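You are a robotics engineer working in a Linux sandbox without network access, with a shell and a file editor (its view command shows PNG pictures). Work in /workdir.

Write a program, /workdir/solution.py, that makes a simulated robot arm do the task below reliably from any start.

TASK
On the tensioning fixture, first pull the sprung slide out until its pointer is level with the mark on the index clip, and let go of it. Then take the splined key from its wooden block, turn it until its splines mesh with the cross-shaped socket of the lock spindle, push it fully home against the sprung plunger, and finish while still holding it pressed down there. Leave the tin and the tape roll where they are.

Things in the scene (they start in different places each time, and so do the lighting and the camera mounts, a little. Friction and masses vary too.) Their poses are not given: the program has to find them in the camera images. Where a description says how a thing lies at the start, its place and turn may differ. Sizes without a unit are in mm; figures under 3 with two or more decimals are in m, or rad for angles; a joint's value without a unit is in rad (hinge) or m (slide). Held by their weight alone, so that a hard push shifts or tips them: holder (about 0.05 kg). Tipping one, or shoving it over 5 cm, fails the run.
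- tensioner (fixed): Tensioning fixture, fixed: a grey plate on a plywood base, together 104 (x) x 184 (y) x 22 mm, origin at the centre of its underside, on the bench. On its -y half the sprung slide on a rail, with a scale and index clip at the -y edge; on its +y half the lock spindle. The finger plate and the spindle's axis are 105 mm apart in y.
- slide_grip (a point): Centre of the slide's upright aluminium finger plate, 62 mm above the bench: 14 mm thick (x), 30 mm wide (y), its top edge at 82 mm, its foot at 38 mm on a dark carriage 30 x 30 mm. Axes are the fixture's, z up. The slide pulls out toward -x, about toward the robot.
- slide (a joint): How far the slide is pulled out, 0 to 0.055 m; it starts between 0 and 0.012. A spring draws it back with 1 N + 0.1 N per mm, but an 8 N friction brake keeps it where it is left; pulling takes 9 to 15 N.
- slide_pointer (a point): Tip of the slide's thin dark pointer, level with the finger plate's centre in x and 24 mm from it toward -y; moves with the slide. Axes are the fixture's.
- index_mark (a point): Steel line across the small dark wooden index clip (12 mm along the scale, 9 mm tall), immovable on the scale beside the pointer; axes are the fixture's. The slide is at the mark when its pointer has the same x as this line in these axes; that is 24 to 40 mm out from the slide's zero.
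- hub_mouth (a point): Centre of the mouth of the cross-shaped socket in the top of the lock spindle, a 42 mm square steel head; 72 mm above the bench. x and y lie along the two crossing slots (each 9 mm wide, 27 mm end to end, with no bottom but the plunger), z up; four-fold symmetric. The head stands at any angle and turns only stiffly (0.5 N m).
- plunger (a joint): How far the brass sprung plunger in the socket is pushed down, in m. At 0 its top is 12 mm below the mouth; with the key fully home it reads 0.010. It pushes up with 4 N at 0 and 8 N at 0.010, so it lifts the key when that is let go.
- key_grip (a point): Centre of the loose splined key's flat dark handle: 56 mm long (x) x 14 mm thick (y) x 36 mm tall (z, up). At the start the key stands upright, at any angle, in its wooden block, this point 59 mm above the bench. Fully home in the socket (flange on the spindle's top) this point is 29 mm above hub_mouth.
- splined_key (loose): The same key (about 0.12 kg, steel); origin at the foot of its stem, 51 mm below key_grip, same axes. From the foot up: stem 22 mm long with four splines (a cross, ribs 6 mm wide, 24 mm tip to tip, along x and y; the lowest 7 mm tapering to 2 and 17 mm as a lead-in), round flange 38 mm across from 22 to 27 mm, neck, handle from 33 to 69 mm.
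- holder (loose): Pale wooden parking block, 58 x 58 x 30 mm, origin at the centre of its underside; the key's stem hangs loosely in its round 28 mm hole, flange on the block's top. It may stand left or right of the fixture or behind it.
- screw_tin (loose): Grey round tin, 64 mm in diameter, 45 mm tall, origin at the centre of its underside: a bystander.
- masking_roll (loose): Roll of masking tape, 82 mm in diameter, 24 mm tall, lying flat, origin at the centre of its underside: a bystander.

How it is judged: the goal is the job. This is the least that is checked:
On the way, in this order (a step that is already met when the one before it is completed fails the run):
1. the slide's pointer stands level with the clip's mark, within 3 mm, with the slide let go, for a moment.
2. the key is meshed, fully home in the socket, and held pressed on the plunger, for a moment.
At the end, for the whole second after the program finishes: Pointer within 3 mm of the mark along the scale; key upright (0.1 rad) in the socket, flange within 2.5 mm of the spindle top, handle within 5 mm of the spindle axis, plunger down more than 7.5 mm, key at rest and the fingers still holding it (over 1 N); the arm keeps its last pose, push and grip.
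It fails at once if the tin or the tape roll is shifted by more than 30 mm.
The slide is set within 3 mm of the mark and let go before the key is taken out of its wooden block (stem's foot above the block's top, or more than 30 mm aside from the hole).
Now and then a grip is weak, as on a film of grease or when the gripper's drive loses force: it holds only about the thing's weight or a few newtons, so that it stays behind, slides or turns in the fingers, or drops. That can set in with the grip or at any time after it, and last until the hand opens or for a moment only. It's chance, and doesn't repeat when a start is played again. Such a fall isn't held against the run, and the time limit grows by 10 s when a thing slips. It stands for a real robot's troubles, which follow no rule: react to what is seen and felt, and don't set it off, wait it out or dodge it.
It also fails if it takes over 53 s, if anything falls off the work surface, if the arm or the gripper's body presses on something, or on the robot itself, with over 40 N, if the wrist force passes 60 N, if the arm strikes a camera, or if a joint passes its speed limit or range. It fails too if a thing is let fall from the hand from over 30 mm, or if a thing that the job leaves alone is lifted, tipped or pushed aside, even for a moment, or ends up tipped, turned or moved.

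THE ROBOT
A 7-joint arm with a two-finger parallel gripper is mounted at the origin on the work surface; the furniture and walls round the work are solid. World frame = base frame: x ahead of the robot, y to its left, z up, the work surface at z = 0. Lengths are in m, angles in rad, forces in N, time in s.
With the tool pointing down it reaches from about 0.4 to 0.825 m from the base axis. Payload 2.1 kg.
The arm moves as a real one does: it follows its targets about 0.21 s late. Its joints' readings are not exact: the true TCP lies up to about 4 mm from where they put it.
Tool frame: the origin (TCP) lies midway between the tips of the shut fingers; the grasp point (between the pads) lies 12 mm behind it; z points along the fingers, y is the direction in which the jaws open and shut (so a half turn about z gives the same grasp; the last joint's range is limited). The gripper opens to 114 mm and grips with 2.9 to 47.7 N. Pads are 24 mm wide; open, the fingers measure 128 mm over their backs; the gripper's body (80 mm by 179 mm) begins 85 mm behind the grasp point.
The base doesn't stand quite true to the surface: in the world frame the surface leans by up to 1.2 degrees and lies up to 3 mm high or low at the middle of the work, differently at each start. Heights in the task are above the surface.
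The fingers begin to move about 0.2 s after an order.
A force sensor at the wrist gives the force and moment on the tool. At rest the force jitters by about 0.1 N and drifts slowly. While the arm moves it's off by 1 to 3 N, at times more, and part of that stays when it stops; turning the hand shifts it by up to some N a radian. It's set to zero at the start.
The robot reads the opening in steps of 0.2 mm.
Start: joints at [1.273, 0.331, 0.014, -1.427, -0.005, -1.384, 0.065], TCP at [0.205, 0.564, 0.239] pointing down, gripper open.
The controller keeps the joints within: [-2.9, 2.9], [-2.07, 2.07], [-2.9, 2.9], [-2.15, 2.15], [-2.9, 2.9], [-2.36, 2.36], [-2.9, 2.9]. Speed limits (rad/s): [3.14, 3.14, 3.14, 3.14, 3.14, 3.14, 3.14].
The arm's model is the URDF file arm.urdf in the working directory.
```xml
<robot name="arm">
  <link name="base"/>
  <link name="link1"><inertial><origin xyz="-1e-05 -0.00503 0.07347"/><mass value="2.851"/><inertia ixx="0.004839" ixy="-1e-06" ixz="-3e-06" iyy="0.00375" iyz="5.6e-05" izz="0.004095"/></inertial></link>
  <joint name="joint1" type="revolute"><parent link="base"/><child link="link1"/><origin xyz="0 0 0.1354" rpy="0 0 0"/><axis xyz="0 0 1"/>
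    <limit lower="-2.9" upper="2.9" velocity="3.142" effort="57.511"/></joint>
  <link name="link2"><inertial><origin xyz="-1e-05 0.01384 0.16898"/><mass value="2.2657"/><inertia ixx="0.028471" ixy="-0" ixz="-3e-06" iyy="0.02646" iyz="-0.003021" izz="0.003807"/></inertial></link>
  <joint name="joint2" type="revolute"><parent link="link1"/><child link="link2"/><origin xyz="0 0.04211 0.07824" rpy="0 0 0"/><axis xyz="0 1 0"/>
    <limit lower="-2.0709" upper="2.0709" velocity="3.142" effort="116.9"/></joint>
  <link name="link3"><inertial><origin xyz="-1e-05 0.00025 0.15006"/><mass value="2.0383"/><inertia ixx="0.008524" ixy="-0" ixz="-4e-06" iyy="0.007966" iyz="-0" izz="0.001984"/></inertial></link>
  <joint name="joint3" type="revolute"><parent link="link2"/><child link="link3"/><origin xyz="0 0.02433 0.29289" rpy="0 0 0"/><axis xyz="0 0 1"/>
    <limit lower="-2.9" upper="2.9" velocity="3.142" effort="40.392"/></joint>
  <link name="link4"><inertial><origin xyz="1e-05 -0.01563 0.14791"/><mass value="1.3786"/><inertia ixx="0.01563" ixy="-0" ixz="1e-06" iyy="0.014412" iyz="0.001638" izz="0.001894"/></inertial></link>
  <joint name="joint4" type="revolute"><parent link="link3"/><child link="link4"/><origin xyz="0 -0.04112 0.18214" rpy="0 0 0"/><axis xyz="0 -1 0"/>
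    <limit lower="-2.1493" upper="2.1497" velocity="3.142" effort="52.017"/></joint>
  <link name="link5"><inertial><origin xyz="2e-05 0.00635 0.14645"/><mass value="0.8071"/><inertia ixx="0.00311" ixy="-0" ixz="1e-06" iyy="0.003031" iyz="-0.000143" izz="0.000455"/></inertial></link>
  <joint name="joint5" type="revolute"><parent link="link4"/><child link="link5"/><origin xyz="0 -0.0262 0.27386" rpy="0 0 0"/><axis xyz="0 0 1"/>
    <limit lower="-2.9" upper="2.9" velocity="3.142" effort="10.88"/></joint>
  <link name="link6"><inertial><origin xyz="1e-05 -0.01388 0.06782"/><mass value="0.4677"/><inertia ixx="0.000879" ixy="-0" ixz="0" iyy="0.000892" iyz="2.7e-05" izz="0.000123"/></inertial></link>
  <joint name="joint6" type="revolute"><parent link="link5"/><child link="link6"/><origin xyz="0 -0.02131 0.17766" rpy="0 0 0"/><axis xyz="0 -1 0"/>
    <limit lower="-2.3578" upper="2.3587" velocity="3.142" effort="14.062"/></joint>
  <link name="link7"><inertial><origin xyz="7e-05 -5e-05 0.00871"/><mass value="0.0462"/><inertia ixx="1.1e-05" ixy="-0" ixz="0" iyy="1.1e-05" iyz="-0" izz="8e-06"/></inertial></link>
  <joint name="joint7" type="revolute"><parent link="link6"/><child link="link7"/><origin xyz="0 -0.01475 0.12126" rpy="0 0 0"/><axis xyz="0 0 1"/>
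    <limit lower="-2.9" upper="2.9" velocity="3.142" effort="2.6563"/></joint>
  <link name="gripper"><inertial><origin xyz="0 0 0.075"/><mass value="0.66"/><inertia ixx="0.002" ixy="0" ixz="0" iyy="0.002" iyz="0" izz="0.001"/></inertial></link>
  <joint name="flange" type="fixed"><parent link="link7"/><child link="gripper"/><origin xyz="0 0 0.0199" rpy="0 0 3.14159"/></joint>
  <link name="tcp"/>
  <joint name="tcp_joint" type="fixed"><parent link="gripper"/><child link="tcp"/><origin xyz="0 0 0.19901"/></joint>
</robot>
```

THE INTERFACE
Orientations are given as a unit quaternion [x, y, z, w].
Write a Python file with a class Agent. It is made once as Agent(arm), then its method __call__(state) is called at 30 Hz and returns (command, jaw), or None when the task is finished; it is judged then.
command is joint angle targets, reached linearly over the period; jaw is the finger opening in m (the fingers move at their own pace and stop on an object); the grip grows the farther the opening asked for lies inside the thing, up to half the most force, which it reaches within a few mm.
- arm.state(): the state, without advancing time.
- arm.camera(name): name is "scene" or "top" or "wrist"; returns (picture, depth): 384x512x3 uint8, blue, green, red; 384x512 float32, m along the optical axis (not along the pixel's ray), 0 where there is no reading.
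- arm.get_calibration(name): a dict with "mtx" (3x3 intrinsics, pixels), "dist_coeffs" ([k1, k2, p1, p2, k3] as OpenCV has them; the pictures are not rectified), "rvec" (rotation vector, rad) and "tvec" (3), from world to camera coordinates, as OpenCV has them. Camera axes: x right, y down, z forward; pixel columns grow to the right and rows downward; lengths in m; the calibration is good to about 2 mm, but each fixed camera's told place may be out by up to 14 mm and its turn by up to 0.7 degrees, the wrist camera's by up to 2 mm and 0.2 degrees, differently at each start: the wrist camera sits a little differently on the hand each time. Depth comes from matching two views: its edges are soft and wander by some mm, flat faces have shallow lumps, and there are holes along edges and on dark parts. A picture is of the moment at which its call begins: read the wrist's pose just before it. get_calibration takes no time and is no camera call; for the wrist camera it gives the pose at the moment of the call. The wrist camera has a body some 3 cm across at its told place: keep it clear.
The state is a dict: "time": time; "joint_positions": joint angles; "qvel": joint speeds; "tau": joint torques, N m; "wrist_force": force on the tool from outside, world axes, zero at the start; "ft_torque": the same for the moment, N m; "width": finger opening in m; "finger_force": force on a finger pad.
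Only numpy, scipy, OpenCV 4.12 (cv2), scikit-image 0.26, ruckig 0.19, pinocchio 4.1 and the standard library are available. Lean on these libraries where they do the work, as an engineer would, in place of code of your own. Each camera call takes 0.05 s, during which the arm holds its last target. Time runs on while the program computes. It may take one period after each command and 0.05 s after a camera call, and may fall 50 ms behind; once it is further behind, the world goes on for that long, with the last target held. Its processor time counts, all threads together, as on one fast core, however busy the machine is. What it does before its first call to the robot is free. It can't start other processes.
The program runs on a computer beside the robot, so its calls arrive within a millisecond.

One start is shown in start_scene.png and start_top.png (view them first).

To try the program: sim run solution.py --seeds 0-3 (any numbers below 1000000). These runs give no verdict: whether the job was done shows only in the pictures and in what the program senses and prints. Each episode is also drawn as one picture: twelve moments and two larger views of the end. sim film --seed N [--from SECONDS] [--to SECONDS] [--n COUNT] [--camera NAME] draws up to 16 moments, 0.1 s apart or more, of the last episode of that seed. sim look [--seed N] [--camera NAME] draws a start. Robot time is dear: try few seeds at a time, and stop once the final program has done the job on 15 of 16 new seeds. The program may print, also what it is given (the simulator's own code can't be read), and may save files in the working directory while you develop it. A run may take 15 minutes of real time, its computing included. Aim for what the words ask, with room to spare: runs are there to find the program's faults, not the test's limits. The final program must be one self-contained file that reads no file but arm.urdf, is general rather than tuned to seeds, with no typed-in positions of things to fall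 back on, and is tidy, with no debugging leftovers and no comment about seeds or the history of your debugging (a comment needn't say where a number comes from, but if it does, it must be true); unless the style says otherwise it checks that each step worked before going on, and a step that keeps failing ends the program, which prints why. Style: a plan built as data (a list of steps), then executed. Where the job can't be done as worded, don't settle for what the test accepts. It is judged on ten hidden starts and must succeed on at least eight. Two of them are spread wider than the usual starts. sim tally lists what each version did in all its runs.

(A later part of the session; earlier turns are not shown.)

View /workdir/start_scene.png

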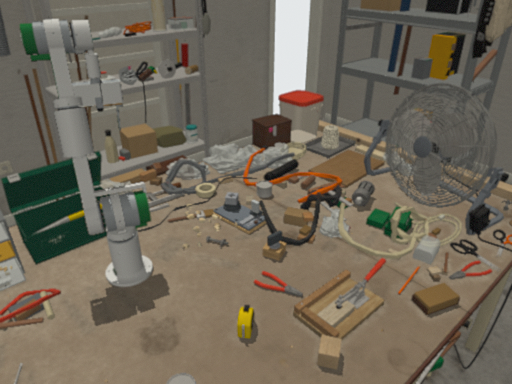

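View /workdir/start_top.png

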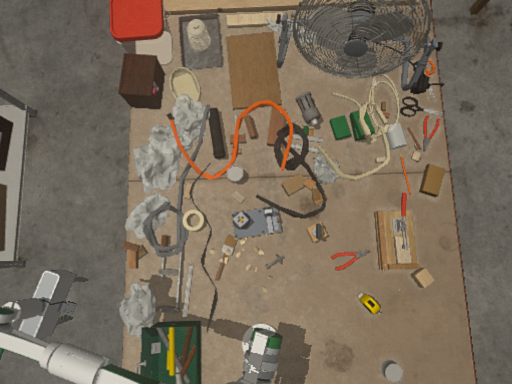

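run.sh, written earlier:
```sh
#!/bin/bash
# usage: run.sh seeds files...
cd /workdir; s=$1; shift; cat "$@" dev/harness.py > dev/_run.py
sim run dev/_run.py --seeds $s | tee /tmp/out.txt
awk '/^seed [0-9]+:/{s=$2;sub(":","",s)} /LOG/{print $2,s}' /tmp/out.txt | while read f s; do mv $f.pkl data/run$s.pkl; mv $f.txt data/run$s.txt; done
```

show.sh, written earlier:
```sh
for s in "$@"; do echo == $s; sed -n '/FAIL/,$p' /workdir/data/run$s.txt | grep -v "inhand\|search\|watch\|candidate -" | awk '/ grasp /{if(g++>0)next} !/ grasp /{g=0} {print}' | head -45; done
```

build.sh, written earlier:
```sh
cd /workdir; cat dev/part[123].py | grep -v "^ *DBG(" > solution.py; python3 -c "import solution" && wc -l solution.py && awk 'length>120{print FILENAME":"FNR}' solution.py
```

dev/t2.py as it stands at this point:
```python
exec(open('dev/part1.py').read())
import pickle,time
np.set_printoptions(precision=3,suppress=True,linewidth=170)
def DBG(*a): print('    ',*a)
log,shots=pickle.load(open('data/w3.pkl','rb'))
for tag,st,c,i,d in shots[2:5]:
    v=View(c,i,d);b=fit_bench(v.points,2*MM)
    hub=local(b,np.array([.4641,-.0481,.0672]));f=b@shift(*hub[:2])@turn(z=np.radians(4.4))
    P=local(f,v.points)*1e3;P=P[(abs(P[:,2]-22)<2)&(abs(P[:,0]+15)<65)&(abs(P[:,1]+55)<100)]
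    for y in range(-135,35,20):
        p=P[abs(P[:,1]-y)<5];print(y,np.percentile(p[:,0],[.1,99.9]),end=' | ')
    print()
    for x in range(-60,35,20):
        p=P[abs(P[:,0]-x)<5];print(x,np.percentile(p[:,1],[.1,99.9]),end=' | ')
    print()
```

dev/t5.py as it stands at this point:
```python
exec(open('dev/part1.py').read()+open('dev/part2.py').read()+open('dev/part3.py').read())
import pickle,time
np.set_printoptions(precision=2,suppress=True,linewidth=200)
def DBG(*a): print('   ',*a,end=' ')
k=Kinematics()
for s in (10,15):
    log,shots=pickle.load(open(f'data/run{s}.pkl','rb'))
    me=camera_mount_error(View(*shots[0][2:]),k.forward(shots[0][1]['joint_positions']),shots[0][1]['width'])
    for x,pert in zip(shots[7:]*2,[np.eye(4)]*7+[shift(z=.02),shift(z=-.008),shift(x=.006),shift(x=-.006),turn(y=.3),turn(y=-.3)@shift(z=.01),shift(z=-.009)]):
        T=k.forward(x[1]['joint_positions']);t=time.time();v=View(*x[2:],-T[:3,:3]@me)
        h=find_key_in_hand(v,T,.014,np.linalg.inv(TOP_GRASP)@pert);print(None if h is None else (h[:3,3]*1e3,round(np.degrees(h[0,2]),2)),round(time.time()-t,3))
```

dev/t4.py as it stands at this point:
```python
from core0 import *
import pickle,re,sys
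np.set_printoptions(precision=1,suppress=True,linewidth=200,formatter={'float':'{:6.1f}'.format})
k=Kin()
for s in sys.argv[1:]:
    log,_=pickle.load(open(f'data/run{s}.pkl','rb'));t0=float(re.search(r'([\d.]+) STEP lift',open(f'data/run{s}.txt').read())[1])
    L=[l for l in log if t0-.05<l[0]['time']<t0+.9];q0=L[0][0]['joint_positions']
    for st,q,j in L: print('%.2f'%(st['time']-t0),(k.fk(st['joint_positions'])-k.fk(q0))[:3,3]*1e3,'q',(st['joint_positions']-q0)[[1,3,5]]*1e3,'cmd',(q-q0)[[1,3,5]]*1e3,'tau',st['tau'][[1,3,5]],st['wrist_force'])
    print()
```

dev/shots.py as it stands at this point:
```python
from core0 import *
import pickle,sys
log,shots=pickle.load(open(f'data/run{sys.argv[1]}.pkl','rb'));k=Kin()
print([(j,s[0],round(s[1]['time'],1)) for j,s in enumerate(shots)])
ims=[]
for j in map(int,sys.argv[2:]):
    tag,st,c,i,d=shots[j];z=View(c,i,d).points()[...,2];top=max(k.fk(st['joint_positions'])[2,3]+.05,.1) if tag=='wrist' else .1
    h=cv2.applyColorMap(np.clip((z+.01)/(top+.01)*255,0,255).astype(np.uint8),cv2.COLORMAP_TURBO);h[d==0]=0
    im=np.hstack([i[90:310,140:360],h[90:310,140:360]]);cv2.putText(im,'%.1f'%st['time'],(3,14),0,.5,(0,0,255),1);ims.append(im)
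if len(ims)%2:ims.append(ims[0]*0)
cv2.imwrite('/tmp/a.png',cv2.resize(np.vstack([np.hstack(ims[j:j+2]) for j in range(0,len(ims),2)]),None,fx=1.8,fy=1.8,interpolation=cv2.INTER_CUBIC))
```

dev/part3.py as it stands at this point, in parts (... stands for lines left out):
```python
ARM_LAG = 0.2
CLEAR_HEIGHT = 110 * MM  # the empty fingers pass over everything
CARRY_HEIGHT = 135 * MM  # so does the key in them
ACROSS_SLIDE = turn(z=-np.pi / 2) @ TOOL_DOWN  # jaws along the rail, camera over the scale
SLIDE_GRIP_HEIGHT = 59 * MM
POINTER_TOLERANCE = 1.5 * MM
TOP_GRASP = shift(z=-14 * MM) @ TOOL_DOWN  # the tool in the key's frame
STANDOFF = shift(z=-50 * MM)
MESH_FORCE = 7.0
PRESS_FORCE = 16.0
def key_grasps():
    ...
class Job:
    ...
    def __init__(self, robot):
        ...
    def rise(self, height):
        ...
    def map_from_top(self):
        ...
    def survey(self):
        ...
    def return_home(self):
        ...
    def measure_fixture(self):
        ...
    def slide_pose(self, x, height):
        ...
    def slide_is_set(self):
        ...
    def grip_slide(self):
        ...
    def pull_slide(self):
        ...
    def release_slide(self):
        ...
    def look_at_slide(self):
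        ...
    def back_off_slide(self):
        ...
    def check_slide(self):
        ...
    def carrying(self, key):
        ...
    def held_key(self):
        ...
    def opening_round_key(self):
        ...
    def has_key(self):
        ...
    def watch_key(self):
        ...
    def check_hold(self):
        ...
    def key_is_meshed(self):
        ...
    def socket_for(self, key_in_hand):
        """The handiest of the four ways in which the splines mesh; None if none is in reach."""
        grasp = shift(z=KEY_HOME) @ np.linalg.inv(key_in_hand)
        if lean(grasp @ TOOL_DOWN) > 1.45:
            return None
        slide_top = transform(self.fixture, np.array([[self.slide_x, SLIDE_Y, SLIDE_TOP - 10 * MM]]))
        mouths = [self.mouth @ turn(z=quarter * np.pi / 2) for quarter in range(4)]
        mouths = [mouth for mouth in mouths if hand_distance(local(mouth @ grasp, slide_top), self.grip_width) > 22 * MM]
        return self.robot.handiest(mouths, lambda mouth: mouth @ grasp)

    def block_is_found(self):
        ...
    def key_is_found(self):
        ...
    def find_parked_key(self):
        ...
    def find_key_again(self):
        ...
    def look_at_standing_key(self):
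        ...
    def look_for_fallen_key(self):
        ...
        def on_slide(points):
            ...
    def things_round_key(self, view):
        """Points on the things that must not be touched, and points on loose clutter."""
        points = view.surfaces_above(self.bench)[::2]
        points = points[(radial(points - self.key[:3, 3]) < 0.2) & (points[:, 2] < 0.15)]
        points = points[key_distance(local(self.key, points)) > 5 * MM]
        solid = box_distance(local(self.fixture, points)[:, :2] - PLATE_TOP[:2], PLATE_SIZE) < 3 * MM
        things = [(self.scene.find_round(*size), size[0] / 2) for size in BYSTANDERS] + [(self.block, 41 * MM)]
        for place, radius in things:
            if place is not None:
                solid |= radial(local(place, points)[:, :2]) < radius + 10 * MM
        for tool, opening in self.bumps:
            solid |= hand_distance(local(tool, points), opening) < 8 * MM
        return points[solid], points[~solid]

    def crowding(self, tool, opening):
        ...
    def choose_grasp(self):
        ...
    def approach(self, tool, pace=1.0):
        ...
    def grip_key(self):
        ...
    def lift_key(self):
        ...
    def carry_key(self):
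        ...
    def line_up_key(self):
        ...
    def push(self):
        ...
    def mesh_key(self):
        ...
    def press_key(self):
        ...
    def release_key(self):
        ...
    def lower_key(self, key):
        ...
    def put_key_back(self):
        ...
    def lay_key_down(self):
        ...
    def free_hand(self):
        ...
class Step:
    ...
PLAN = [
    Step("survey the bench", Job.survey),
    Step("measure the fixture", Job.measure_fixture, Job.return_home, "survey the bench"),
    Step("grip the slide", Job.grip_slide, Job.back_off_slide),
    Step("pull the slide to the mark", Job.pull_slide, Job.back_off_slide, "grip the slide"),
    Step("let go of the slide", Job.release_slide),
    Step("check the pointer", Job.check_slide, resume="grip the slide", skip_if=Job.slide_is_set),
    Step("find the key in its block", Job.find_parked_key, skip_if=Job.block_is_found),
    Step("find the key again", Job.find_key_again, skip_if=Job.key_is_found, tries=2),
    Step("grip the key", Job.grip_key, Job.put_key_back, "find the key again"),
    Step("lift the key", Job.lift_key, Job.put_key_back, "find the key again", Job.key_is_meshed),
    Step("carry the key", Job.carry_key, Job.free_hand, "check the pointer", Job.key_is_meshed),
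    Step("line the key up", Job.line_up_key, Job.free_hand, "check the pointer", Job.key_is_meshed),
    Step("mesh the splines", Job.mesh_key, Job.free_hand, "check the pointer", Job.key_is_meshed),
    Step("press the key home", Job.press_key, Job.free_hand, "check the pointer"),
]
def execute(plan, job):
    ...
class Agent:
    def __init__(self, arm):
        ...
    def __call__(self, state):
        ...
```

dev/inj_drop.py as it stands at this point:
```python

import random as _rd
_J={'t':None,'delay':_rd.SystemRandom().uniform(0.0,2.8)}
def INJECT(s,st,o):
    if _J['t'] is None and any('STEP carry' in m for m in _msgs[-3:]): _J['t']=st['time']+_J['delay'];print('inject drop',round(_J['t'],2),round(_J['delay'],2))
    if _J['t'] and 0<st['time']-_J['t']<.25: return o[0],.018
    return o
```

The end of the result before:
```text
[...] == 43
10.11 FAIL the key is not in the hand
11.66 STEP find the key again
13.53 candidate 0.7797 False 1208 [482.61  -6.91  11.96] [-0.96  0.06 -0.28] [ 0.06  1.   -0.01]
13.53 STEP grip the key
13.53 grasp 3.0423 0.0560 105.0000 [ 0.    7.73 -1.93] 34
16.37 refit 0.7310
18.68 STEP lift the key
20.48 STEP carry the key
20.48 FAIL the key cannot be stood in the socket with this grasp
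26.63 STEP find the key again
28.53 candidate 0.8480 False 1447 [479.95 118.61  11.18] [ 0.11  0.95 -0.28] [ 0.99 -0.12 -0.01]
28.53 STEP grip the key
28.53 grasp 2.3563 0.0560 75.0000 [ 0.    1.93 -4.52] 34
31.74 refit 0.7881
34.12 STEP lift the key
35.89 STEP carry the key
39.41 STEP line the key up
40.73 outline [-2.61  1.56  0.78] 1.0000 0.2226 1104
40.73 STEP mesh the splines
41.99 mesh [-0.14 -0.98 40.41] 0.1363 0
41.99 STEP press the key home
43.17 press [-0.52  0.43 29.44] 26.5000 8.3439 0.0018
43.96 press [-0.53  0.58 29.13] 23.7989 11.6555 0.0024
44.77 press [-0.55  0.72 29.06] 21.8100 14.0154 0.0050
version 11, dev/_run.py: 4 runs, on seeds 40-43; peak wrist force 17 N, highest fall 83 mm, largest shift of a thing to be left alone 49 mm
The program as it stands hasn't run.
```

```bash
cd /workdir; cat > dev/t9.py <<'E'
exec(open('dev/part1.py').read()+open('dev/part2.py').read())
import pickle
def DBG(*a):pass
rows=[]
for s in (40,41,42,43):
    log,shots=pickle.load(open(f'data/run{s}.pkl','rb'));k=Kinematics()
    hi=[j for j,x in enumerate(shots) if j>3 and k.forward(x[1]['joint_positions'])[2,3]>.19]
    x,y=np.mgrid[.72:.3:-.002,.36:-.36:-.002];ims=[]
    for j in (1,hi[0],hi[-1]):
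        v=View(*shots[j][2:]);im=v.sample(v.picture,np.dstack([x,y,x*0+.025]));cv2.putText(im,'%d %.1f'%(s,shots[j][1]['time']),(3,14),0,.5,(0,0,255),1);ims.append(im)
    f=cv2.imread(f'pics/film_42_{s}.png');ims.append(cv2.resize(f[850:985,780:1010],ims[0].shape[1::-1]))
    rows.append(np.hstack(ims))
cv2.imwrite('/tmp/a.png',cv2.resize(np.vstack(rows),None,fx=1.3,fy=1.3))
E
python3 dev/t9.py
```

View /tmp/a.png

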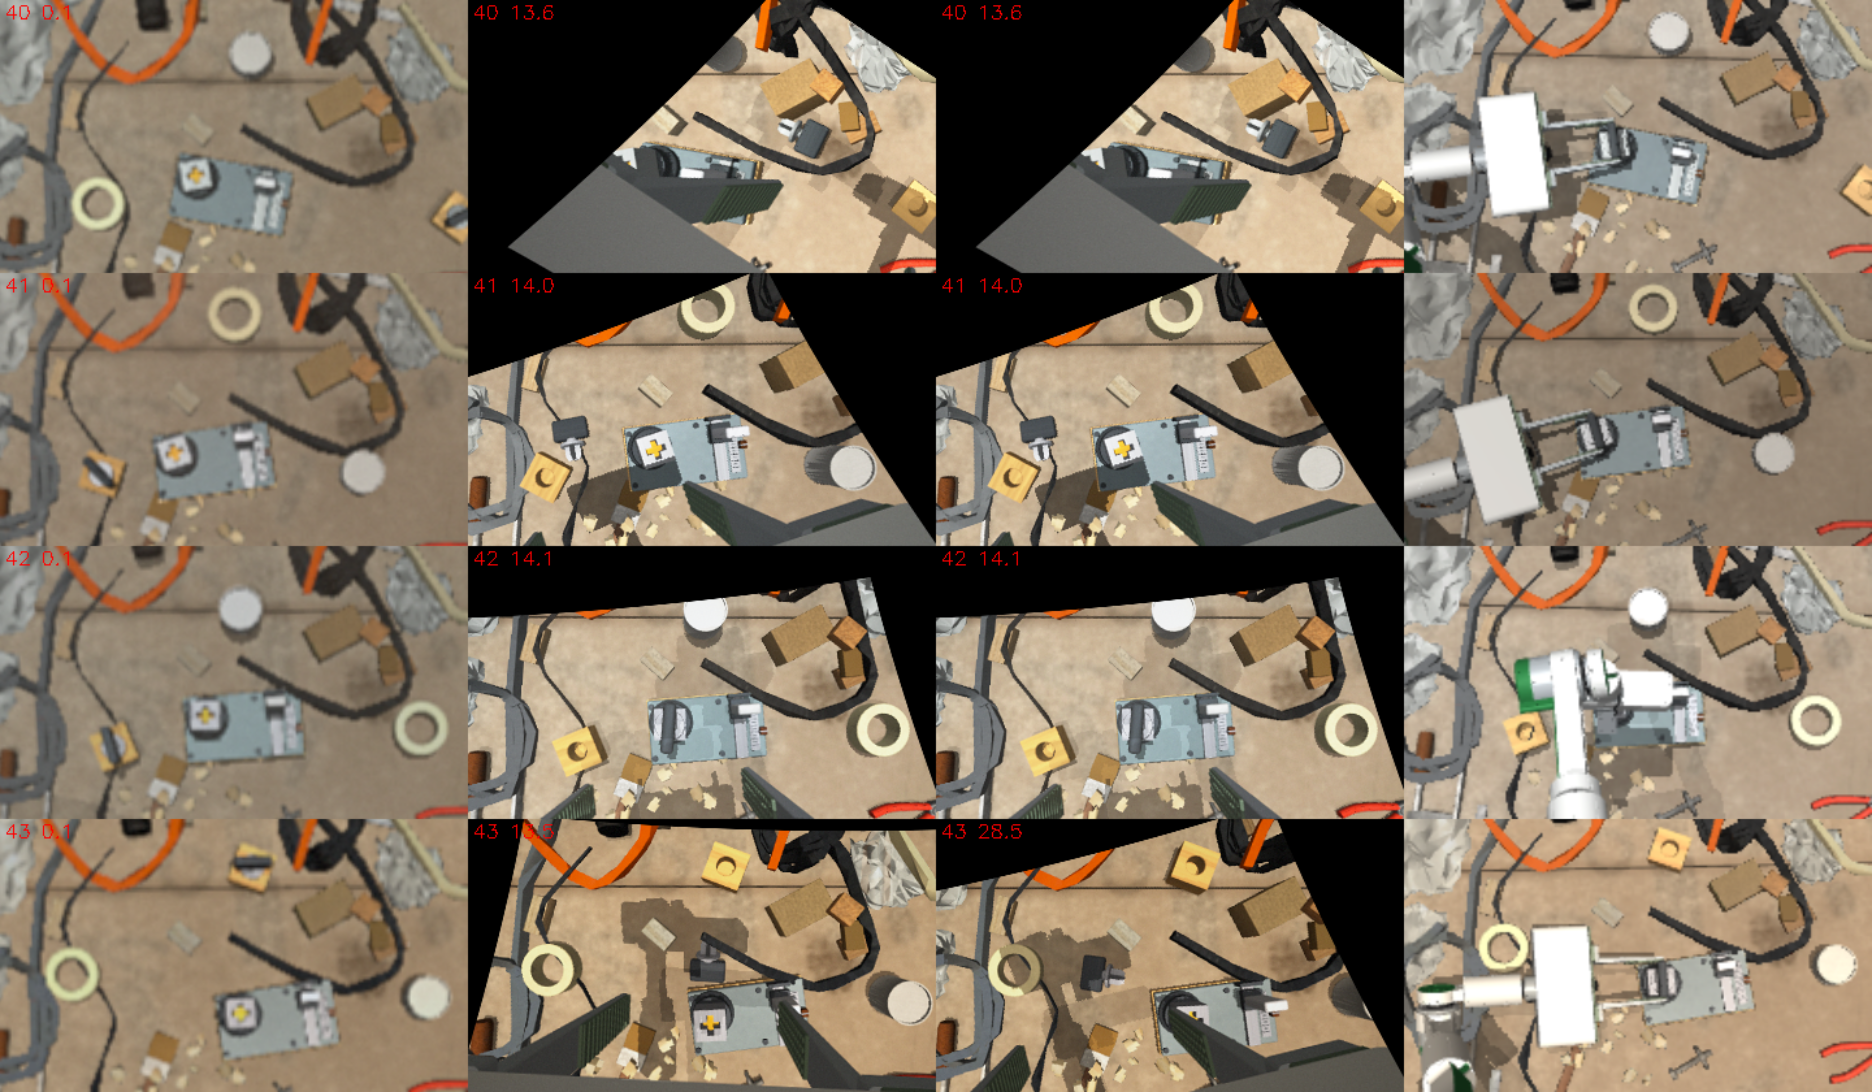

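```bash
cd /workdir; python3 - <<'E'
def rep(s,a,b):
    assert a in s,a
    return s.replace(a,b)
s=open('dev/part3.py').read()
s=rep(s,'''        for tool, opening in self.bumps:
''','''        # The falling key may have knocked the block aside.
        from_block = local(self.block, points)
        solid |= (radial(from_block[:, :2]) < 100 * MM) & (np.abs(from_block[:, 2] - BLOCK_TOP) < 2 * MM)
        for tool, opening in self.bumps:
''')
s=rep(s,'''        mouths = [mouth for mouth in mouths if hand_distance(local(mouth @ grasp, slide_top), self.grip_width) > 22 * MM]''','''        mouths = [mouth for mouth in mouths
                  if hand_distance(local(mouth @ grasp, slide_top), self.grip_width) > 22 * MM]''')
open('dev/part3.py','w').write(s)
E
cat > dev/inj_blind.py <<'E'

_ffk=find_fallen_key;_c=[0]
def find_fallen_key(*a):
    _c[0]+=1
    return None if _c[0]==1 else _ffk(*a)
E
sed -i 's/uniform(0.0,2.8)/uniform(0.3,0.9)/' dev/inj_drop.py
dev/run.sh 44-45 dev/part[123].py dev/inj_blind.py dev/inj_drop.py; bash dev/show.sh 44 45; sim tally | tail -2
```

```bash
cd /workdir; bash dev/build.sh; sed -n '/^# -* steps/,$p' solution.py
```

```text
seed 44: ran (42.96 s, 1.79 s of it while the program computed)
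  peaks (forces smoothed over 0.04 s; joint_speed as a share of its limit): {'wrist_N': 17.13, 'joint_speed': 0.66}
  printed:
    slide set: pointer -0.3 mm from the mark
    inject drop 15.26 0.51
    could not carry the key: the key is not in the hand
    key home: flange +0.8 mm from the spindle, pressed with 16 N
    LOG data/r289272
seed 45: ran (53.4 s, 2.95 s of it while the program computed)
  peaks (forces smoothed over 0.04 s; joint_speed as a share of its limit): {'wrist_N': 13.36, 'joint_speed': 0.63}
  printed:
    slide set: pointer -0.4 mm from the mark
    inject drop 15.58 0.49
    could not carry the key: the key is not in the hand
    could not carry the key: the key cannot be stood in the socket with this grasp
    HARNESS STOP
    LOG data/r818603
seed 44 drawn, picture: /workdir/pics/film_44_44.png
seed 45 drawn, picture: /workdir/pics/film_44_45.png
2 run
== 44
15.57 FAIL the key is not in the hand
17.08 STEP find the key again
21.90 gain 17.1467 [ 0.5  -0.19]
24.93 candidate 0.7839 False 1456 [ 512.15 -177.95   11.71] [ 0.66  0.69 -0.28] [ 0.72 -0.69  0.01]
24.93 STEP grip the key
24.93 grasp 4.5896 0.0560 90.0000 [ 0.  2. -4.] 32
28.99 refit 0.8301
31.34 STEP lift the key
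33.11 STEP carry the key
35.89 STEP line the key up
37.21 outline [ 0.95 -1.48 -0.41] 0.9980 0.7040 855
37.21 STEP mesh the splines
38.58 mesh [ 0.43 -0.05 40.61] 1.0864 0
38.58 STEP press the key home
39.79 press [ 0.46 -0.32 30.82] 26.5000 8.4992 0.0181
40.64 press [ 0.44 -0.27 29.88] 22.6906 9.3637 0.0129
41.49 press [ 0.36  0.08 29.85] 18.6906 15.8311 0.0075
== 45
15.91 FAIL the key is not in the hand
17.49 STEP find the key again
20.94 gain 21.0361 [0.51 0.02]
23.77 candidate 0.3003 False 0 [476.88 -74.51  14.66] [ 0.05 -0.98 -0.21] [-1.   -0.06  0.05]
23.77 candidate 0.8785 True 773 [489.82  10.94   3.59] [-0.31 -0.04 -0.95] [ 0.94  0.14 -0.31]
23.77 candidate 0.8692 True 779 [489.86  11.48   3.62] [-0.3  -0.04 -0.95] [-0.94 -0.13  0.3 ]
23.77 candidate 0.8579 False 1336 [495.6   13.95  24.53] [-0.93  0.25  0.28] [ 0.22  0.97 -0.11]
23.77 STEP grip the key
23.77 grasp 7.9764 0.0240 90.0000 [  0.   5. -44.] 2
27.48 refit 0.6986
29.82 STEP lift the key
31.59 STEP carry the key
31.59 FAIL the key cannot be stood in the socket with this grasp
37.64 STEP find the key again
39.84 candidate 0.9247 False 1469 [515.5  148.61  10.26] [ 0.09  0.96 -0.27] [ 1.   -0.09 -0.01]
39.84 STEP grip the key
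39.84 grasp 2.3429 0.0560 75.0000 [ 0.    1.93 -4.52] 34
43.05 refit 0.7962
45.37 STEP lift the key
47.13 STEP carry the key
50.65 STEP line the key up
51.97 outline [-2.32  4.22 -0.61] 0.9899 0.1526 1150
51.97 STEP mesh the splines
version 12, dev/_run.py: 2 runs, on seeds 44-45; peak wrist force 17 N, highest fall 74 mm, largest shift of a thing to be left alone 0 mm
The program as it stands hasn't run.
```

```text
1298 solution.py
# ------------------------------------------------------------------- steps

ARM_LAG = 0.2
CLEAR_HEIGHT = 110 * MM  # the empty fingers pass over everything
CARRY_HEIGHT = 135 * MM  # so does the key in them
ACROSS_SLIDE = turn(z=-np.pi / 2) @ TOOL_DOWN  # jaws along the rail, camera over the scale
SLIDE_GRIP_HEIGHT = 59 * MM
POINTER_TOLERANCE = 1.5 * MM
TOP_GRASP = shift(z=-14 * MM) @ TOOL_DOWN  # the tool in the key's frame
STANDOFF = shift(z=-50 * MM)
MESH_FORCE = 7.0
PRESS_FORCE = 16.0


def key_grasps():
    """Ways to hold the key: the tool's pose in the key's frame, the width held, and a cost."""
    for quarter, degrees in product(range(4), range(-135, 136, 15)):
        slant = turn(z=quarter * np.pi / 2) @ turn(y=np.radians(degrees))
        for depth in (14 * MM, 8 * MM, 2 * MM):
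            grasp, cost = slant @ shift(z=-depth) @ TOOL_DOWN, np.radians(degrees) ** 2 - 40 * depth
            if quarter % 2:
                yield shift(z=-4 * MM) @ grasp, HANDLE_SIZE[0], cost
            elif abs(degrees) <= 90:  # otherwise the flange is in the fingers' way
                yield grasp, HANDLE_SIZE[1], cost
            if abs(degrees) >= 90:
                yield shift(z=-44 * MM) @ grasp @ shift(z=3 * MM), STEM_WIDTH, cost + 3


class Job:
    """What is known of the scene, and the steps that act on it."""

    def __init__(self, robot):
        self.robot = robot
        self.scene = None  # the top camera's height map of the untouched bench
        self.bench = self.fixture = self.mouth = self.block = None
        self.slide_x = None
        self.slide_trim = 0.0
        self.slide_set = False
        self.key = None  # where the key was last seen at rest, or was let go
        self.key_found = False
        self.key_standing = True
        self.key_in_hand = np.linalg.inv(TOP_GRASP)
        self.grip_width = HANDLE_SIZE[1]
        self.free_force = None  # the wrist's reading just before contact
        self.obstacles = None
        self.bumps = []

    def rise(self, height):
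        target = self.robot.target
        yield from self.robot.move_line(shift(z=max(height - between(self.bench, target)[2, 3], 0)) @ target)

    # Finding things.

    def map_from_top(self):
        points = np.concatenate([self.robot.look("top").points for _ in range(2)])
        points = points[(points[:, 0] > 0.1) & (radial(points[:, :2]) < 0.9)]
        return HeightMap(points, fit_bench(points, 5 * MM))

    def survey(self):
        robot = self.robot
        yield
        robot.mount_error += camera_mount_error(robot.look(), robot.tool, robot.state["width"])
        self.scene = self.map_from_top()
        self.fixture = self.scene.find_fixture()
        require(self.fixture is not None, "the top camera does not see the fixture")

    def return_home(self):
        yield from self.robot.travel(self.robot.kinematics.forward(self.robot.home))
        yield from self.robot.settle()

    def measure_fixture(self):
        robot = self.robot
        yield from robot.travel(self.fixture @ shift(z=140 * MM) @ ACROSS_SLIDE)
        yield from robot.settle()
        view = robot.look()
        self.bench = fit_bench(view.points, 2 * MM)
        guess = flat_on(self.bench, self.fixture)
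        head = find_face(view, guess @ shift(z=MOUTH_HEIGHT), HEAD_SIZE, 45 * MM)
        self.mouth = fit_outline(view, head, head_outline)
        require(self.mouth is not None, "the lock spindle is not seen")
        plate = guess @ shift(*between(guess, self.mouth)[:2, 3]) @ shift(*PLATE_TOP)
        plate = fit_outline(view, plate, rectangle(PLATE_SIZE), slack=10 * MM)
        require(plate is not None, "the fixture's plate is not seen")
        self.fixture = plate @ shift(*between(plate, self.mouth)[:2, 3], -PLATE_TOP[2])
        self.slide_x = find_slide(view, self.fixture)
        # The close look shows how far out the top camera is; move its map to match.
        self.scene.bench = shift(*(self.fixture - guess)[:3, 3]) @ self.bench

    # The slide.

    def slide_pose(self, x, height):
        return self.fixture @ shift(x, SLIDE_Y, height) @ ACROSS_SLIDE

    def slide_is_set(self):
        return self.slide_set

    def grip_slide(self):
        robot = self.robot
        robot.jaw = SLIDE_SIZE[0] + JAW_SPARE
        yield from robot.move_line(self.slide_pose(self.slide_x, CLEAR_HEIGHT))
        yield from robot.move_line(self.slide_pose(self.slide_x, SLIDE_GRIP_HEIGHT), 0.1)
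        yield from robot.wait(0.1)
        yield from robot.close()
        require(robot.holds(SLIDE_SIZE[0]), "the finger plate is not between the fingers")

    def pull_slide(self):
        """Servo on the measured position, since the arm yields some 8 mm under the pull."""
        robot = self.robot
        goal = find_mark(robot.look(), self.fixture) + self.slide_trim
        ordered = followed = between(self.fixture, robot.target)[0, 3]
        direction, resting_force = np.sign(goal - self.slide_x), robot.force
        for _ in range(round(5 / PERIOD)):
            to_go = direction * (goal - between(self.fixture, robot.tool)[0, 3])
            if to_go < 0.5 * MM:
                return
            require(robot.holds(SLIDE_SIZE[0]), "the grip on the slide gave way")
            require(np.linalg.norm(robot.force - resting_force) < 30, "the slide is stuck")
            under_way = direction * (ordered - followed)
            ordered += direction * np.clip(10 * (to_go - under_way), 0, 0.035) * PERIOD
            followed += (ordered - followed) * PERIOD / ARM_LAG
            robot.aim(self.slide_pose(ordered, SLIDE_GRIP_HEIGHT))
            yield
        raise StepFailed("the slide did not reach the mark")

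    def release_slide(self):
        """Take the pull off first, so that the arm does not spring when the fingers open."""
        robot = self.robot
        x = between(self.fixture, robot.tool)[0, 3]
        yield from robot.move_line(self.slide_pose(x, SLIDE_GRIP_HEIGHT))
        yield from robot.open(SLIDE_SIZE[0] + JAW_SPARE)
        require(not robot.holds(SLIDE_SIZE[0]), "the fingers did not open")
        yield from robot.move_line(self.slide_pose(x, CLEAR_HEIGHT))
        self.slide_x = x

    def look_at_slide(self):
        """Measure the slide from above; returns how far the pointer is from the mark."""
        yield from self.robot.travel(self.slide_pose(self.slide_x, CLEAR_HEIGHT))
        yield from self.robot.settle()
        view = self.robot.look()
        self.slide_x = find_slide(view, self.fixture)
        return self.slide_x - find_mark(view, self.fixture)

    def back_off_slide(self):
        yield from self.release_slide()
        yield from self.look_at_slide()

    def check_slide(self):
        error = yield from self.look_at_slide()
        self.slide_trim = np.clip(self.slide_trim - error / 2, -2 * MM, 2 * MM)
        require(abs(error) < POINTER_TOLERANCE, f"the pointer is {error / MM:+.1f} mm from the mark")
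        self.slide_set = True
        print(f"slide set: pointer {error / MM:+.1f} mm from the mark")

    # Taking the key.

    def carrying(self, key):
        """The tool pose that puts the held key at this pose."""
        return key @ np.linalg.inv(self.key_in_hand)

    def held_key(self):
        return self.robot.tool @ self.key_in_hand

    def opening_round_key(self):
        return self.grip_width + (JAW_SPARE if self.key_standing else JAW_SNUG)

    def has_key(self):
        return self.robot.holds(self.grip_width)

    def watch_key(self):
        """Update where the key sits in the hand; True if it has stayed put there."""
        robot = self.robot
        for _ in range(3):
            view = robot.look()
            require(self.has_key(), "the key is not in the hand")
            seen = find_key_in_hand(view, self.bench, robot.tool, robot.state["width"], self.key_in_hand)
            if seen is not None:
                break
        require(seen is not None, "the key is not seen between the fingers")
        distance, angle = apart(self.key_in_hand, seen)
        self.key_in_hand = seen
        return distance < 2.5 * MM and angle < 0.08

    def check_hold(self):
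        require(self.watch_key(), "the key slips in the fingers")
        require(self.robot.grips_firmly(), "the grip has gone weak")

    def key_is_meshed(self):
        foot = between(self.mouth, self.held_key() @ shift(z=-KEY_FOOT))
        return np.hypot(*foot[:2, 3]) < 8 * MM and -35 * MM < foot[2, 3] < -9 * MM and lean(foot) < 0.25

    def socket_for(self, key_in_hand):
        """The handiest of the four ways in which the splines mesh; None if none is in reach."""
        grasp = shift(z=KEY_HOME) @ np.linalg.inv(key_in_hand)
        if lean(grasp @ TOOL_DOWN) > 1.45:
            return None
        slide_top = transform(self.fixture, np.array([[self.slide_x, SLIDE_Y, SLIDE_TOP - 10 * MM]]))
        mouths = [self.mouth @ turn(z=quarter * np.pi / 2) for quarter in range(4)]
        mouths = [mouth for mouth in mouths
                  if hand_distance(local(mouth @ grasp, slide_top), self.grip_width) > 22 * MM]
        return self.robot.handiest(mouths, lambda mouth: mouth @ grasp)

    def block_is_found(self):
        return self.block is not None

    def key_is_found(self):
        return self.key_found

    def find_parked_key(self):
        """Each guess is cut out of the map, so that another try gets the next best one."""
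        block = self.scene.find_parked_key(self.fixture)
        require(block is not None, "the top camera does not see the key")
        self.scene.cut_down(block, 36 * MM, BLOCK_TOP)
        self.key = block @ shift(z=KEY_PARKED)
        yield from self.look_at_standing_key()
        require(self.key_found, "from close by, no key stands there")
        self.block = block

    def find_key_again(self):
        """Look where the key should stand, then round that place, then over the whole bench."""
        if self.key_standing:
            yield from self.look_at_standing_key()
            self.key_standing = self.key_found
        if not self.key_found:
            yield from self.look_for_fallen_key()
        if not self.key_found:
            yield from self.return_home()
            place = self.scene.biggest_gain(self.map_from_top(), self.fixture @ shift(self.slide_x, SLIDE_Y))
            require(place is not None, "the key is nowhere to be seen")
            self.key = place
            yield from self.look_for_fallen_key()
        require(self.key_found, "the key is not recognised where the bench has changed")

    def look_at_standing_key(self):
        robot = self.robot
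        lookout = shift(-15 * MM, 0, 45 * MM) @ TOOL_DOWN
        top = flat_on(self.bench, self.key) @ shift(z=between(self.bench, self.key)[2, 3] + HANDLE_TOP)
        top = robot.handiest([top, top @ turn(z=np.pi)], lambda face: face @ lookout)
        require(top is not None, "the key is out of reach")
        robot.jaw = JAW_WIDE
        yield from robot.travel(top @ lookout)
        yield from robot.settle()
        for _ in range(3):
            view = robot.look()
            seen = fit_outline(view, find_face(view, top, HANDLE_SIZE, 45 * MM), rectangle(HANDLE_SIZE))
            if seen is not None:
                self.key, self.key_found = seen @ shift(z=-HANDLE_TOP), True
                return

    def look_for_fallen_key(self):
        robot = self.robot
        slide = self.fixture @ shift(self.slide_x, SLIDE_Y)

        def on_slide(points):
            points = local(slide, points)
            return np.minimum(box_distance(points, (*SLIDE_SIZE, 2 * SLIDE_TOP)),
                              box_distance(points, (*CARRIAGE_SIZE, 2 * CARRIAGE_TOP))) < 4 * MM

        place = facing_out(self.bench, self.key)
        outward = np.clip(radial(place[:2, 3]) - 0.04, 0.38, 0.68) - radial(place[:2, 3])
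        robot.jaw = JAW_WIDE
        yield from robot.travel(place @ shift(outward, 0, 0.2) @ TOOL_DOWN)
        yield from robot.settle()
        view = robot.look()
        self.bench = fit_bench(view.points, 2 * MM)
        seen = find_fallen_key(view, self.bench, self.scene, on_slide)
        if seen is not None:
            self.key, self.key_found = seen, True
            self.obstacles = self.things_round_key(view)

    def things_round_key(self, view):
        """Points on the things that must not be touched, and points on loose clutter."""
        points = view.surfaces_above(self.bench)[::2]
        points = points[(radial(points - self.key[:3, 3]) < 0.2) & (points[:, 2] < 0.15)]
        points = points[key_distance(local(self.key, points)) > 5 * MM]
        solid = box_distance(local(self.fixture, points)[:, :2] - PLATE_TOP[:2], PLATE_SIZE) < 3 * MM
        things = [(self.scene.find_round(*size), size[0] / 2) for size in BYSTANDERS] + [(self.block, 41 * MM)]
        for place, radius in things:
            if place is not None:
                solid |= radial(local(place, points)[:, :2]) < radius + 10 * MM
        # The falling key may have knocked the block aside.
        from_block = local(self.block, points)
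        solid |= (radial(from_block[:, :2]) < 100 * MM) & (np.abs(from_block[:, 2] - BLOCK_TOP) < 2 * MM)
        for tool, opening in self.bumps:
            solid |= hand_distance(local(tool, points), opening) < 8 * MM
        return points[solid], points[~solid]

    def crowding(self, tool, opening):
        """How much clutter the hand would brush on its way in; infinite if it meets anything solid."""
        tips = np.array(list(product((-13 * MM, 13 * MM), (-opening / 2, opening / 2), (0,))))
        on_bench = between(self.bench, tool)
        if lean(on_bench @ TOOL_DOWN) > 0.9 or transform(on_bench, tips)[:, 2].min() < 2 * MM:
            return np.inf
        solid, loose = (sum(np.sum(hand_distance(local(tool @ shift(z=-back), points), opening) < 3 * MM)
                            for back in (0, 50 * MM)) for points in self.obstacles)
        return np.inf if solid > 2 else loose

    def choose_grasp(self):
        """A grasp on the fallen key and its width; if possible one that can go straight to the socket."""
        robot, options = self.robot, []
        for grasp, width, cost in key_grasps():
            tool = self.key @ grasp
            cost += (np.log1p(self.crowding(tool, width + JAW_SNUG) / 5) + 2 * lean(tool @ TOOL_DOWN) ** 2
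                     + 0.1 * apart(robot.tool, tool)[1])
            if np.isfinite(cost):
                options.append((cost, grasp, width))
        second_best = None
        for _, grasp, width in sorted(options, key=lambda option: option[0]):
            if all(robot.joints_for(self.key @ grasp @ back) is not None for back in (np.eye(4), STANDOFF)):
                if self.socket_for(np.linalg.inv(grasp)) is not None:
                    return grasp, width
                second_best = second_best or (grasp, width)
        require(second_best, "there is no room to grasp the key where it lies")
        return second_best

    def approach(self, tool, pace=1.0):
        """Travel high up to over the pose, then come straight down to it."""
        yield from self.robot.travel(shift(z=max(CARRY_HEIGHT - tool[2, 3], 0)) @ tool, pace)
        yield from self.robot.move_line(tool)
        yield from self.robot.settle()

    def grip_key(self):
        robot = self.robot
        grasp, self.grip_width = (TOP_GRASP, HANDLE_SIZE[1]) if self.key_standing else self.choose_grasp()
        self.key_in_hand = np.linalg.inv(grasp)
        robot.jaw = self.opening_round_key()
        if not self.key_standing:
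            yield from self.approach(self.key @ grasp @ STANDOFF)
            view = robot.look()
            self.key = refit_key(view, self.key, self.bench)
            require(key_likeness(view, self.key) > 0.45, "from close by, that is not the key")
        yield from robot.move_line(self.key @ grasp @ STANDOFF)
        if not (yield from robot.feel_toward(self.key @ grasp, 0.08 if self.key_standing else 0.05, 10)):
            self.bumps.append((robot.tool, robot.jaw))
            raise StepFailed("the fingers met something on the way to the key")
        self.free_force = robot.force
        yield from robot.close()
        self.watch_key()
        require(robot.grips_firmly(), "the grip is weak")

    def lift_key(self):
        """Lift a little and see that the key comes along, before it is clear of its support."""
        robot = self.robot
        up = shift(*16 * MM * self.bench[:3, 2]) @ robot.target
        robot.unstick(up)
        yield from robot.move_line(up, 0.04)
        yield from robot.wait(0.1)
        self.check_hold()
        yield from self.rise(CARRY_HEIGHT)
        self.check_hold()

    # Putting the key in the socket.

    def carry_key(self):
        robot = self.robot
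        mouth = self.socket_for(self.key_in_hand)
        require(mouth is not None and lean(self.key_in_hand @ TOOL_DOWN) < 1.45,
                "the key cannot be stood in the socket with this grasp")
        self.mouth = mouth
        goal = self.carrying(mouth @ shift(z=CARRY_HEIGHT + 14 * MM - MOUTH_HEIGHT))
        yield from robot.travel(goal, 0.6, lambda: not self.has_key())
        self.watch_key()

    def line_up_key(self):
        """Hover over the socket and take a second measure of it, from the hand's new heading."""
        robot = self.robot
        for height in (28 * MM, 8 * MM):
            yield from robot.move_line(self.carrying(self.mouth @ shift(z=KEY_FOOT + height)), 0.12)
            self.watch_key()
        yield from robot.settle()
        self.watch_key()
        view = robot.look()
        seen = fit_outline(view, level_with_face(view, self.mouth, head_outline), head_outline)
        if seen is not None:
            weight = 0.5 if lean(self.key_in_hand @ TOOL_DOWN) < 0.3 else 1.0
            self.mouth = self.mouth @ shift(*weight * between(self.mouth, seen)[:3, 3])
        self.free_force = robot.force

    def push(self):
        return (self.robot.force - self.free_force) @ self.mouth[:3, 2]

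    def mesh_key(self):
        """Lower the key lightly; while the rim holds it up, turn it to and fro along a spiral."""
        robot = self.robot
        height, blocked = between(self.mouth, robot.target @ self.key_in_hand)[2, 3], 0
        for _ in range(round(6 / PERIOD)):
            require(self.has_key(), "the key is not in the hand")
            deep = between(self.mouth, self.held_key())[2, 3] < KEY_ON_PLUNGER + 2 * MM
            touching = self.push() > MESH_FORCE / 2
            if deep or (touching and blocked % 15 == 0):
                self.watch_key()
                if self.key_is_meshed():
                    foot = between(self.mouth, self.held_key() @ shift(z=-KEY_FOOT))
                    self.mouth = self.mouth @ shift(*foot[:2, 3])
                    return
                height = between(self.mouth, robot.target @ self.key_in_hand)[2, 3]
            blocked += touching
            height -= np.clip(2.5 * MM * (MESH_FORCE - self.push()), -0.01, 0.02) * PERIOD
            searched = max(blocked * PERIOD - 0.3, 0)
            radius, phase = min(3 * MM * searched, 7 * MM), 6 * searched
            robot.aim(self.carrying(self.mouth @ shift(radius * np.cos(phase), radius * np.sin(phase), height)
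                                    @ turn(z=25 * radius * np.sin(1.3 * phase))))
            yield
        raise StepFailed("the splines did not enter the socket")

    def press_key(self):
        """Aim below home by as much as the arm's own spring needs to give the pressing force."""
        robot = self.robot
        height = KEY_HOME - 2.5 * MM
        for _ in range(6):
            yield from robot.move_line(self.carrying(self.mouth @ shift(z=height)), 0.02,
                                       lambda: self.push() > 2 * PRESS_FORCE)
            yield from robot.wait(0.45)
            self.check_hold()
            key, push = between(self.mouth, self.held_key()), self.push()
            gap = key[2, 3] - KEY_HOME
            if abs(gap) < 1.5 * MM and 0.85 < push / PRESS_FORCE < 1.4 and lean(key) < 0.06:
                print(f"key home: flange {gap / MM:+.1f} mm from the spindle, pressed with {push:.0f} N")
                return
            deflection = max(key[2, 3] - height, MM)
            height -= np.clip(deflection * (PRESS_FORCE / max(push, 1) - 1), -4 * MM, 4 * MM)
        raise StepFailed(f"the key stops {gap / MM:+.1f} mm from home under {push:.0f} N")

    # Letting go of the key, so as to take it afresh.

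    def release_key(self):
        robot = self.robot
        self.key, self.key_found = self.held_key(), False
        yield from robot.open(self.opening_round_key())
        if between(self.bench, robot.target)[2, 3] < CARRY_HEIGHT + 20 * MM:
            yield from robot.move_line(robot.target @ STANDOFF)
        yield from self.rise(np.clip(between(self.bench, self.key)[2, 3] + 45 * MM, CLEAR_HEIGHT, 0.2))

    def lower_key(self, key):
        yield from self.robot.feel_toward(self.carrying(key), 0.03, 5)

    def put_key_back(self):
        """Return the key to where it was just lifted from."""
        robot, origin = self.robot, self.key
        if self.has_key() and (self.held_key() - origin)[2, 3] > 35 * MM:
            yield from robot.move_line(self.carrying(shift(z=35 * MM) @ origin))
            with suppress(StepFailed):
                self.watch_key()
        if self.has_key():
            yield from self.lower_key(origin)
        yield from self.release_key()
        self.key = origin

    def lay_key_down(self):
        """Lay the key on bare bench, its foot toward the robot, where a better grasp is easy."""
        spot = facing_out(self.bench, self.scene.clear_spot(self.robot.tool))
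        rests = [spot @ turn(z=np.pi + heading) @ rest @ turn(z=flip) for heading, rest, flip
                 in product(np.linspace(-1.2, 1.2, 5), (KEY_FLAT, KEY_ON_END), (0, np.pi))]
        rests = [rest for rest in rests if lean(self.carrying(rest) @ TOOL_DOWN) < 0.9
                 and abs(self.carrying(rest)[2, 1]) < 0.3]
        rest = self.robot.handiest(rests, self.carrying)
        require(rest is not None, "there is no way to lay the key down")
        yield from self.approach(shift(z=15 * MM) @ self.carrying(rest), 0.8)
        yield from self.lower_key(rest)
        self.key_standing = False
        yield from self.release_key()

    def free_hand(self):
        """Leave the key where it will rest; if it is already gone, note where it was lost."""
        robot = self.robot
        if not self.has_key():
            self.key_standing = False
            over_slide = between(self.fixture, robot.tool)[:2, 3] - (self.slide_x, SLIDE_Y)
            self.slide_set = np.hypot(*over_slide) > 70 * MM
            yield from self.release_key()
        elif self.key_is_meshed():
            # The plunger is let up first: it would throw the key out.
            yield from robot.move_line(self.carrying(self.mouth @ shift(z=KEY_ON_PLUNGER)), 0.03)
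            yield from robot.settle()
            self.key_standing = True
            yield from self.release_key()
            self.key = self.mouth @ shift(z=KEY_ON_PLUNGER)
        else:
            yield from self.rise(CARRY_HEIGHT)
            if self.key_standing:
                yield from robot.travel(self.carrying(shift(z=0.1) @ self.key), 0.6)
                yield from self.put_key_back()
            else:
                yield from self.lay_key_down()


# -------------------------------------------------------------------- plan

@dataclass(frozen=True)
class Step:
    """If `action` fails, `recover` is run and the plan goes on from the step named `resume`."""

    name: str
    action: Callable
    recover: Callable | None = None
    resume: str | None = None
    skip_if: Callable | None = None
    tries: int = 4


PLAN = [
    Step("survey the bench", Job.survey),
    Step("measure the fixture", Job.measure_fixture, Job.return_home, "survey the bench"),
    Step("grip the slide", Job.grip_slide, Job.back_off_slide),
    Step("pull the slide to the mark", Job.pull_slide, Job.back_off_slide, "grip the slide"),
    Step("let go of the slide", Job.release_slide),
    Step("check the pointer", Job.check_slide, resume="grip the slide", skip_if=Job.slide_is_set),
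    Step("find the key in its block", Job.find_parked_key, skip_if=Job.block_is_found),
    Step("find the key again", Job.find_key_again, skip_if=Job.key_is_found, tries=2),
    Step("grip the key", Job.grip_key, Job.put_key_back, "find the key again"),
    Step("lift the key", Job.lift_key, Job.put_key_back, "find the key again", Job.key_is_meshed),
    Step("carry the key", Job.carry_key, Job.free_hand, "check the pointer", Job.key_is_meshed),
    Step("line the key up", Job.line_up_key, Job.free_hand, "check the pointer", Job.key_is_meshed),
    Step("mesh the splines", Job.mesh_key, Job.free_hand, "check the pointer", Job.key_is_meshed),
    Step("press the key home", Job.press_key, Job.free_hand, "check the pointer"),
]


def execute(plan, job):
    """Run the steps in order; a step that keeps failing ends the run."""
    names, failures, index = [step.name for step in plan], Counter(), 0
    while index < len(plan):
        step = plan[index]
        try:
            if not (step.skip_if and step.skip_if(job)):
                yield from step.action(job)
            index += 1
        except StepFailed as reason:
            failures[step.name] += 1
            print(f"could not {step.name}: {reason}")
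            if failures[step.name] == step.tries:
                print(f"giving up after {step.tries} tries")
                return
            try:
                if step.recover:
                    yield from step.recover(job)
            except StepFailed as obstacle:
                print(f"giving up, cannot recover: {obstacle}")
                return
            index = names.index(step.resume or step.name)


class Agent:
    def __init__(self, arm):
        self.robot = Robot(arm)
        self.run = execute(PLAN, Job(self.robot))

    def __call__(self, state):
        self.robot.sense(state)
        try:
            next(self.run)
        except StopIteration:
            return None
        return self.robot.orders()
```

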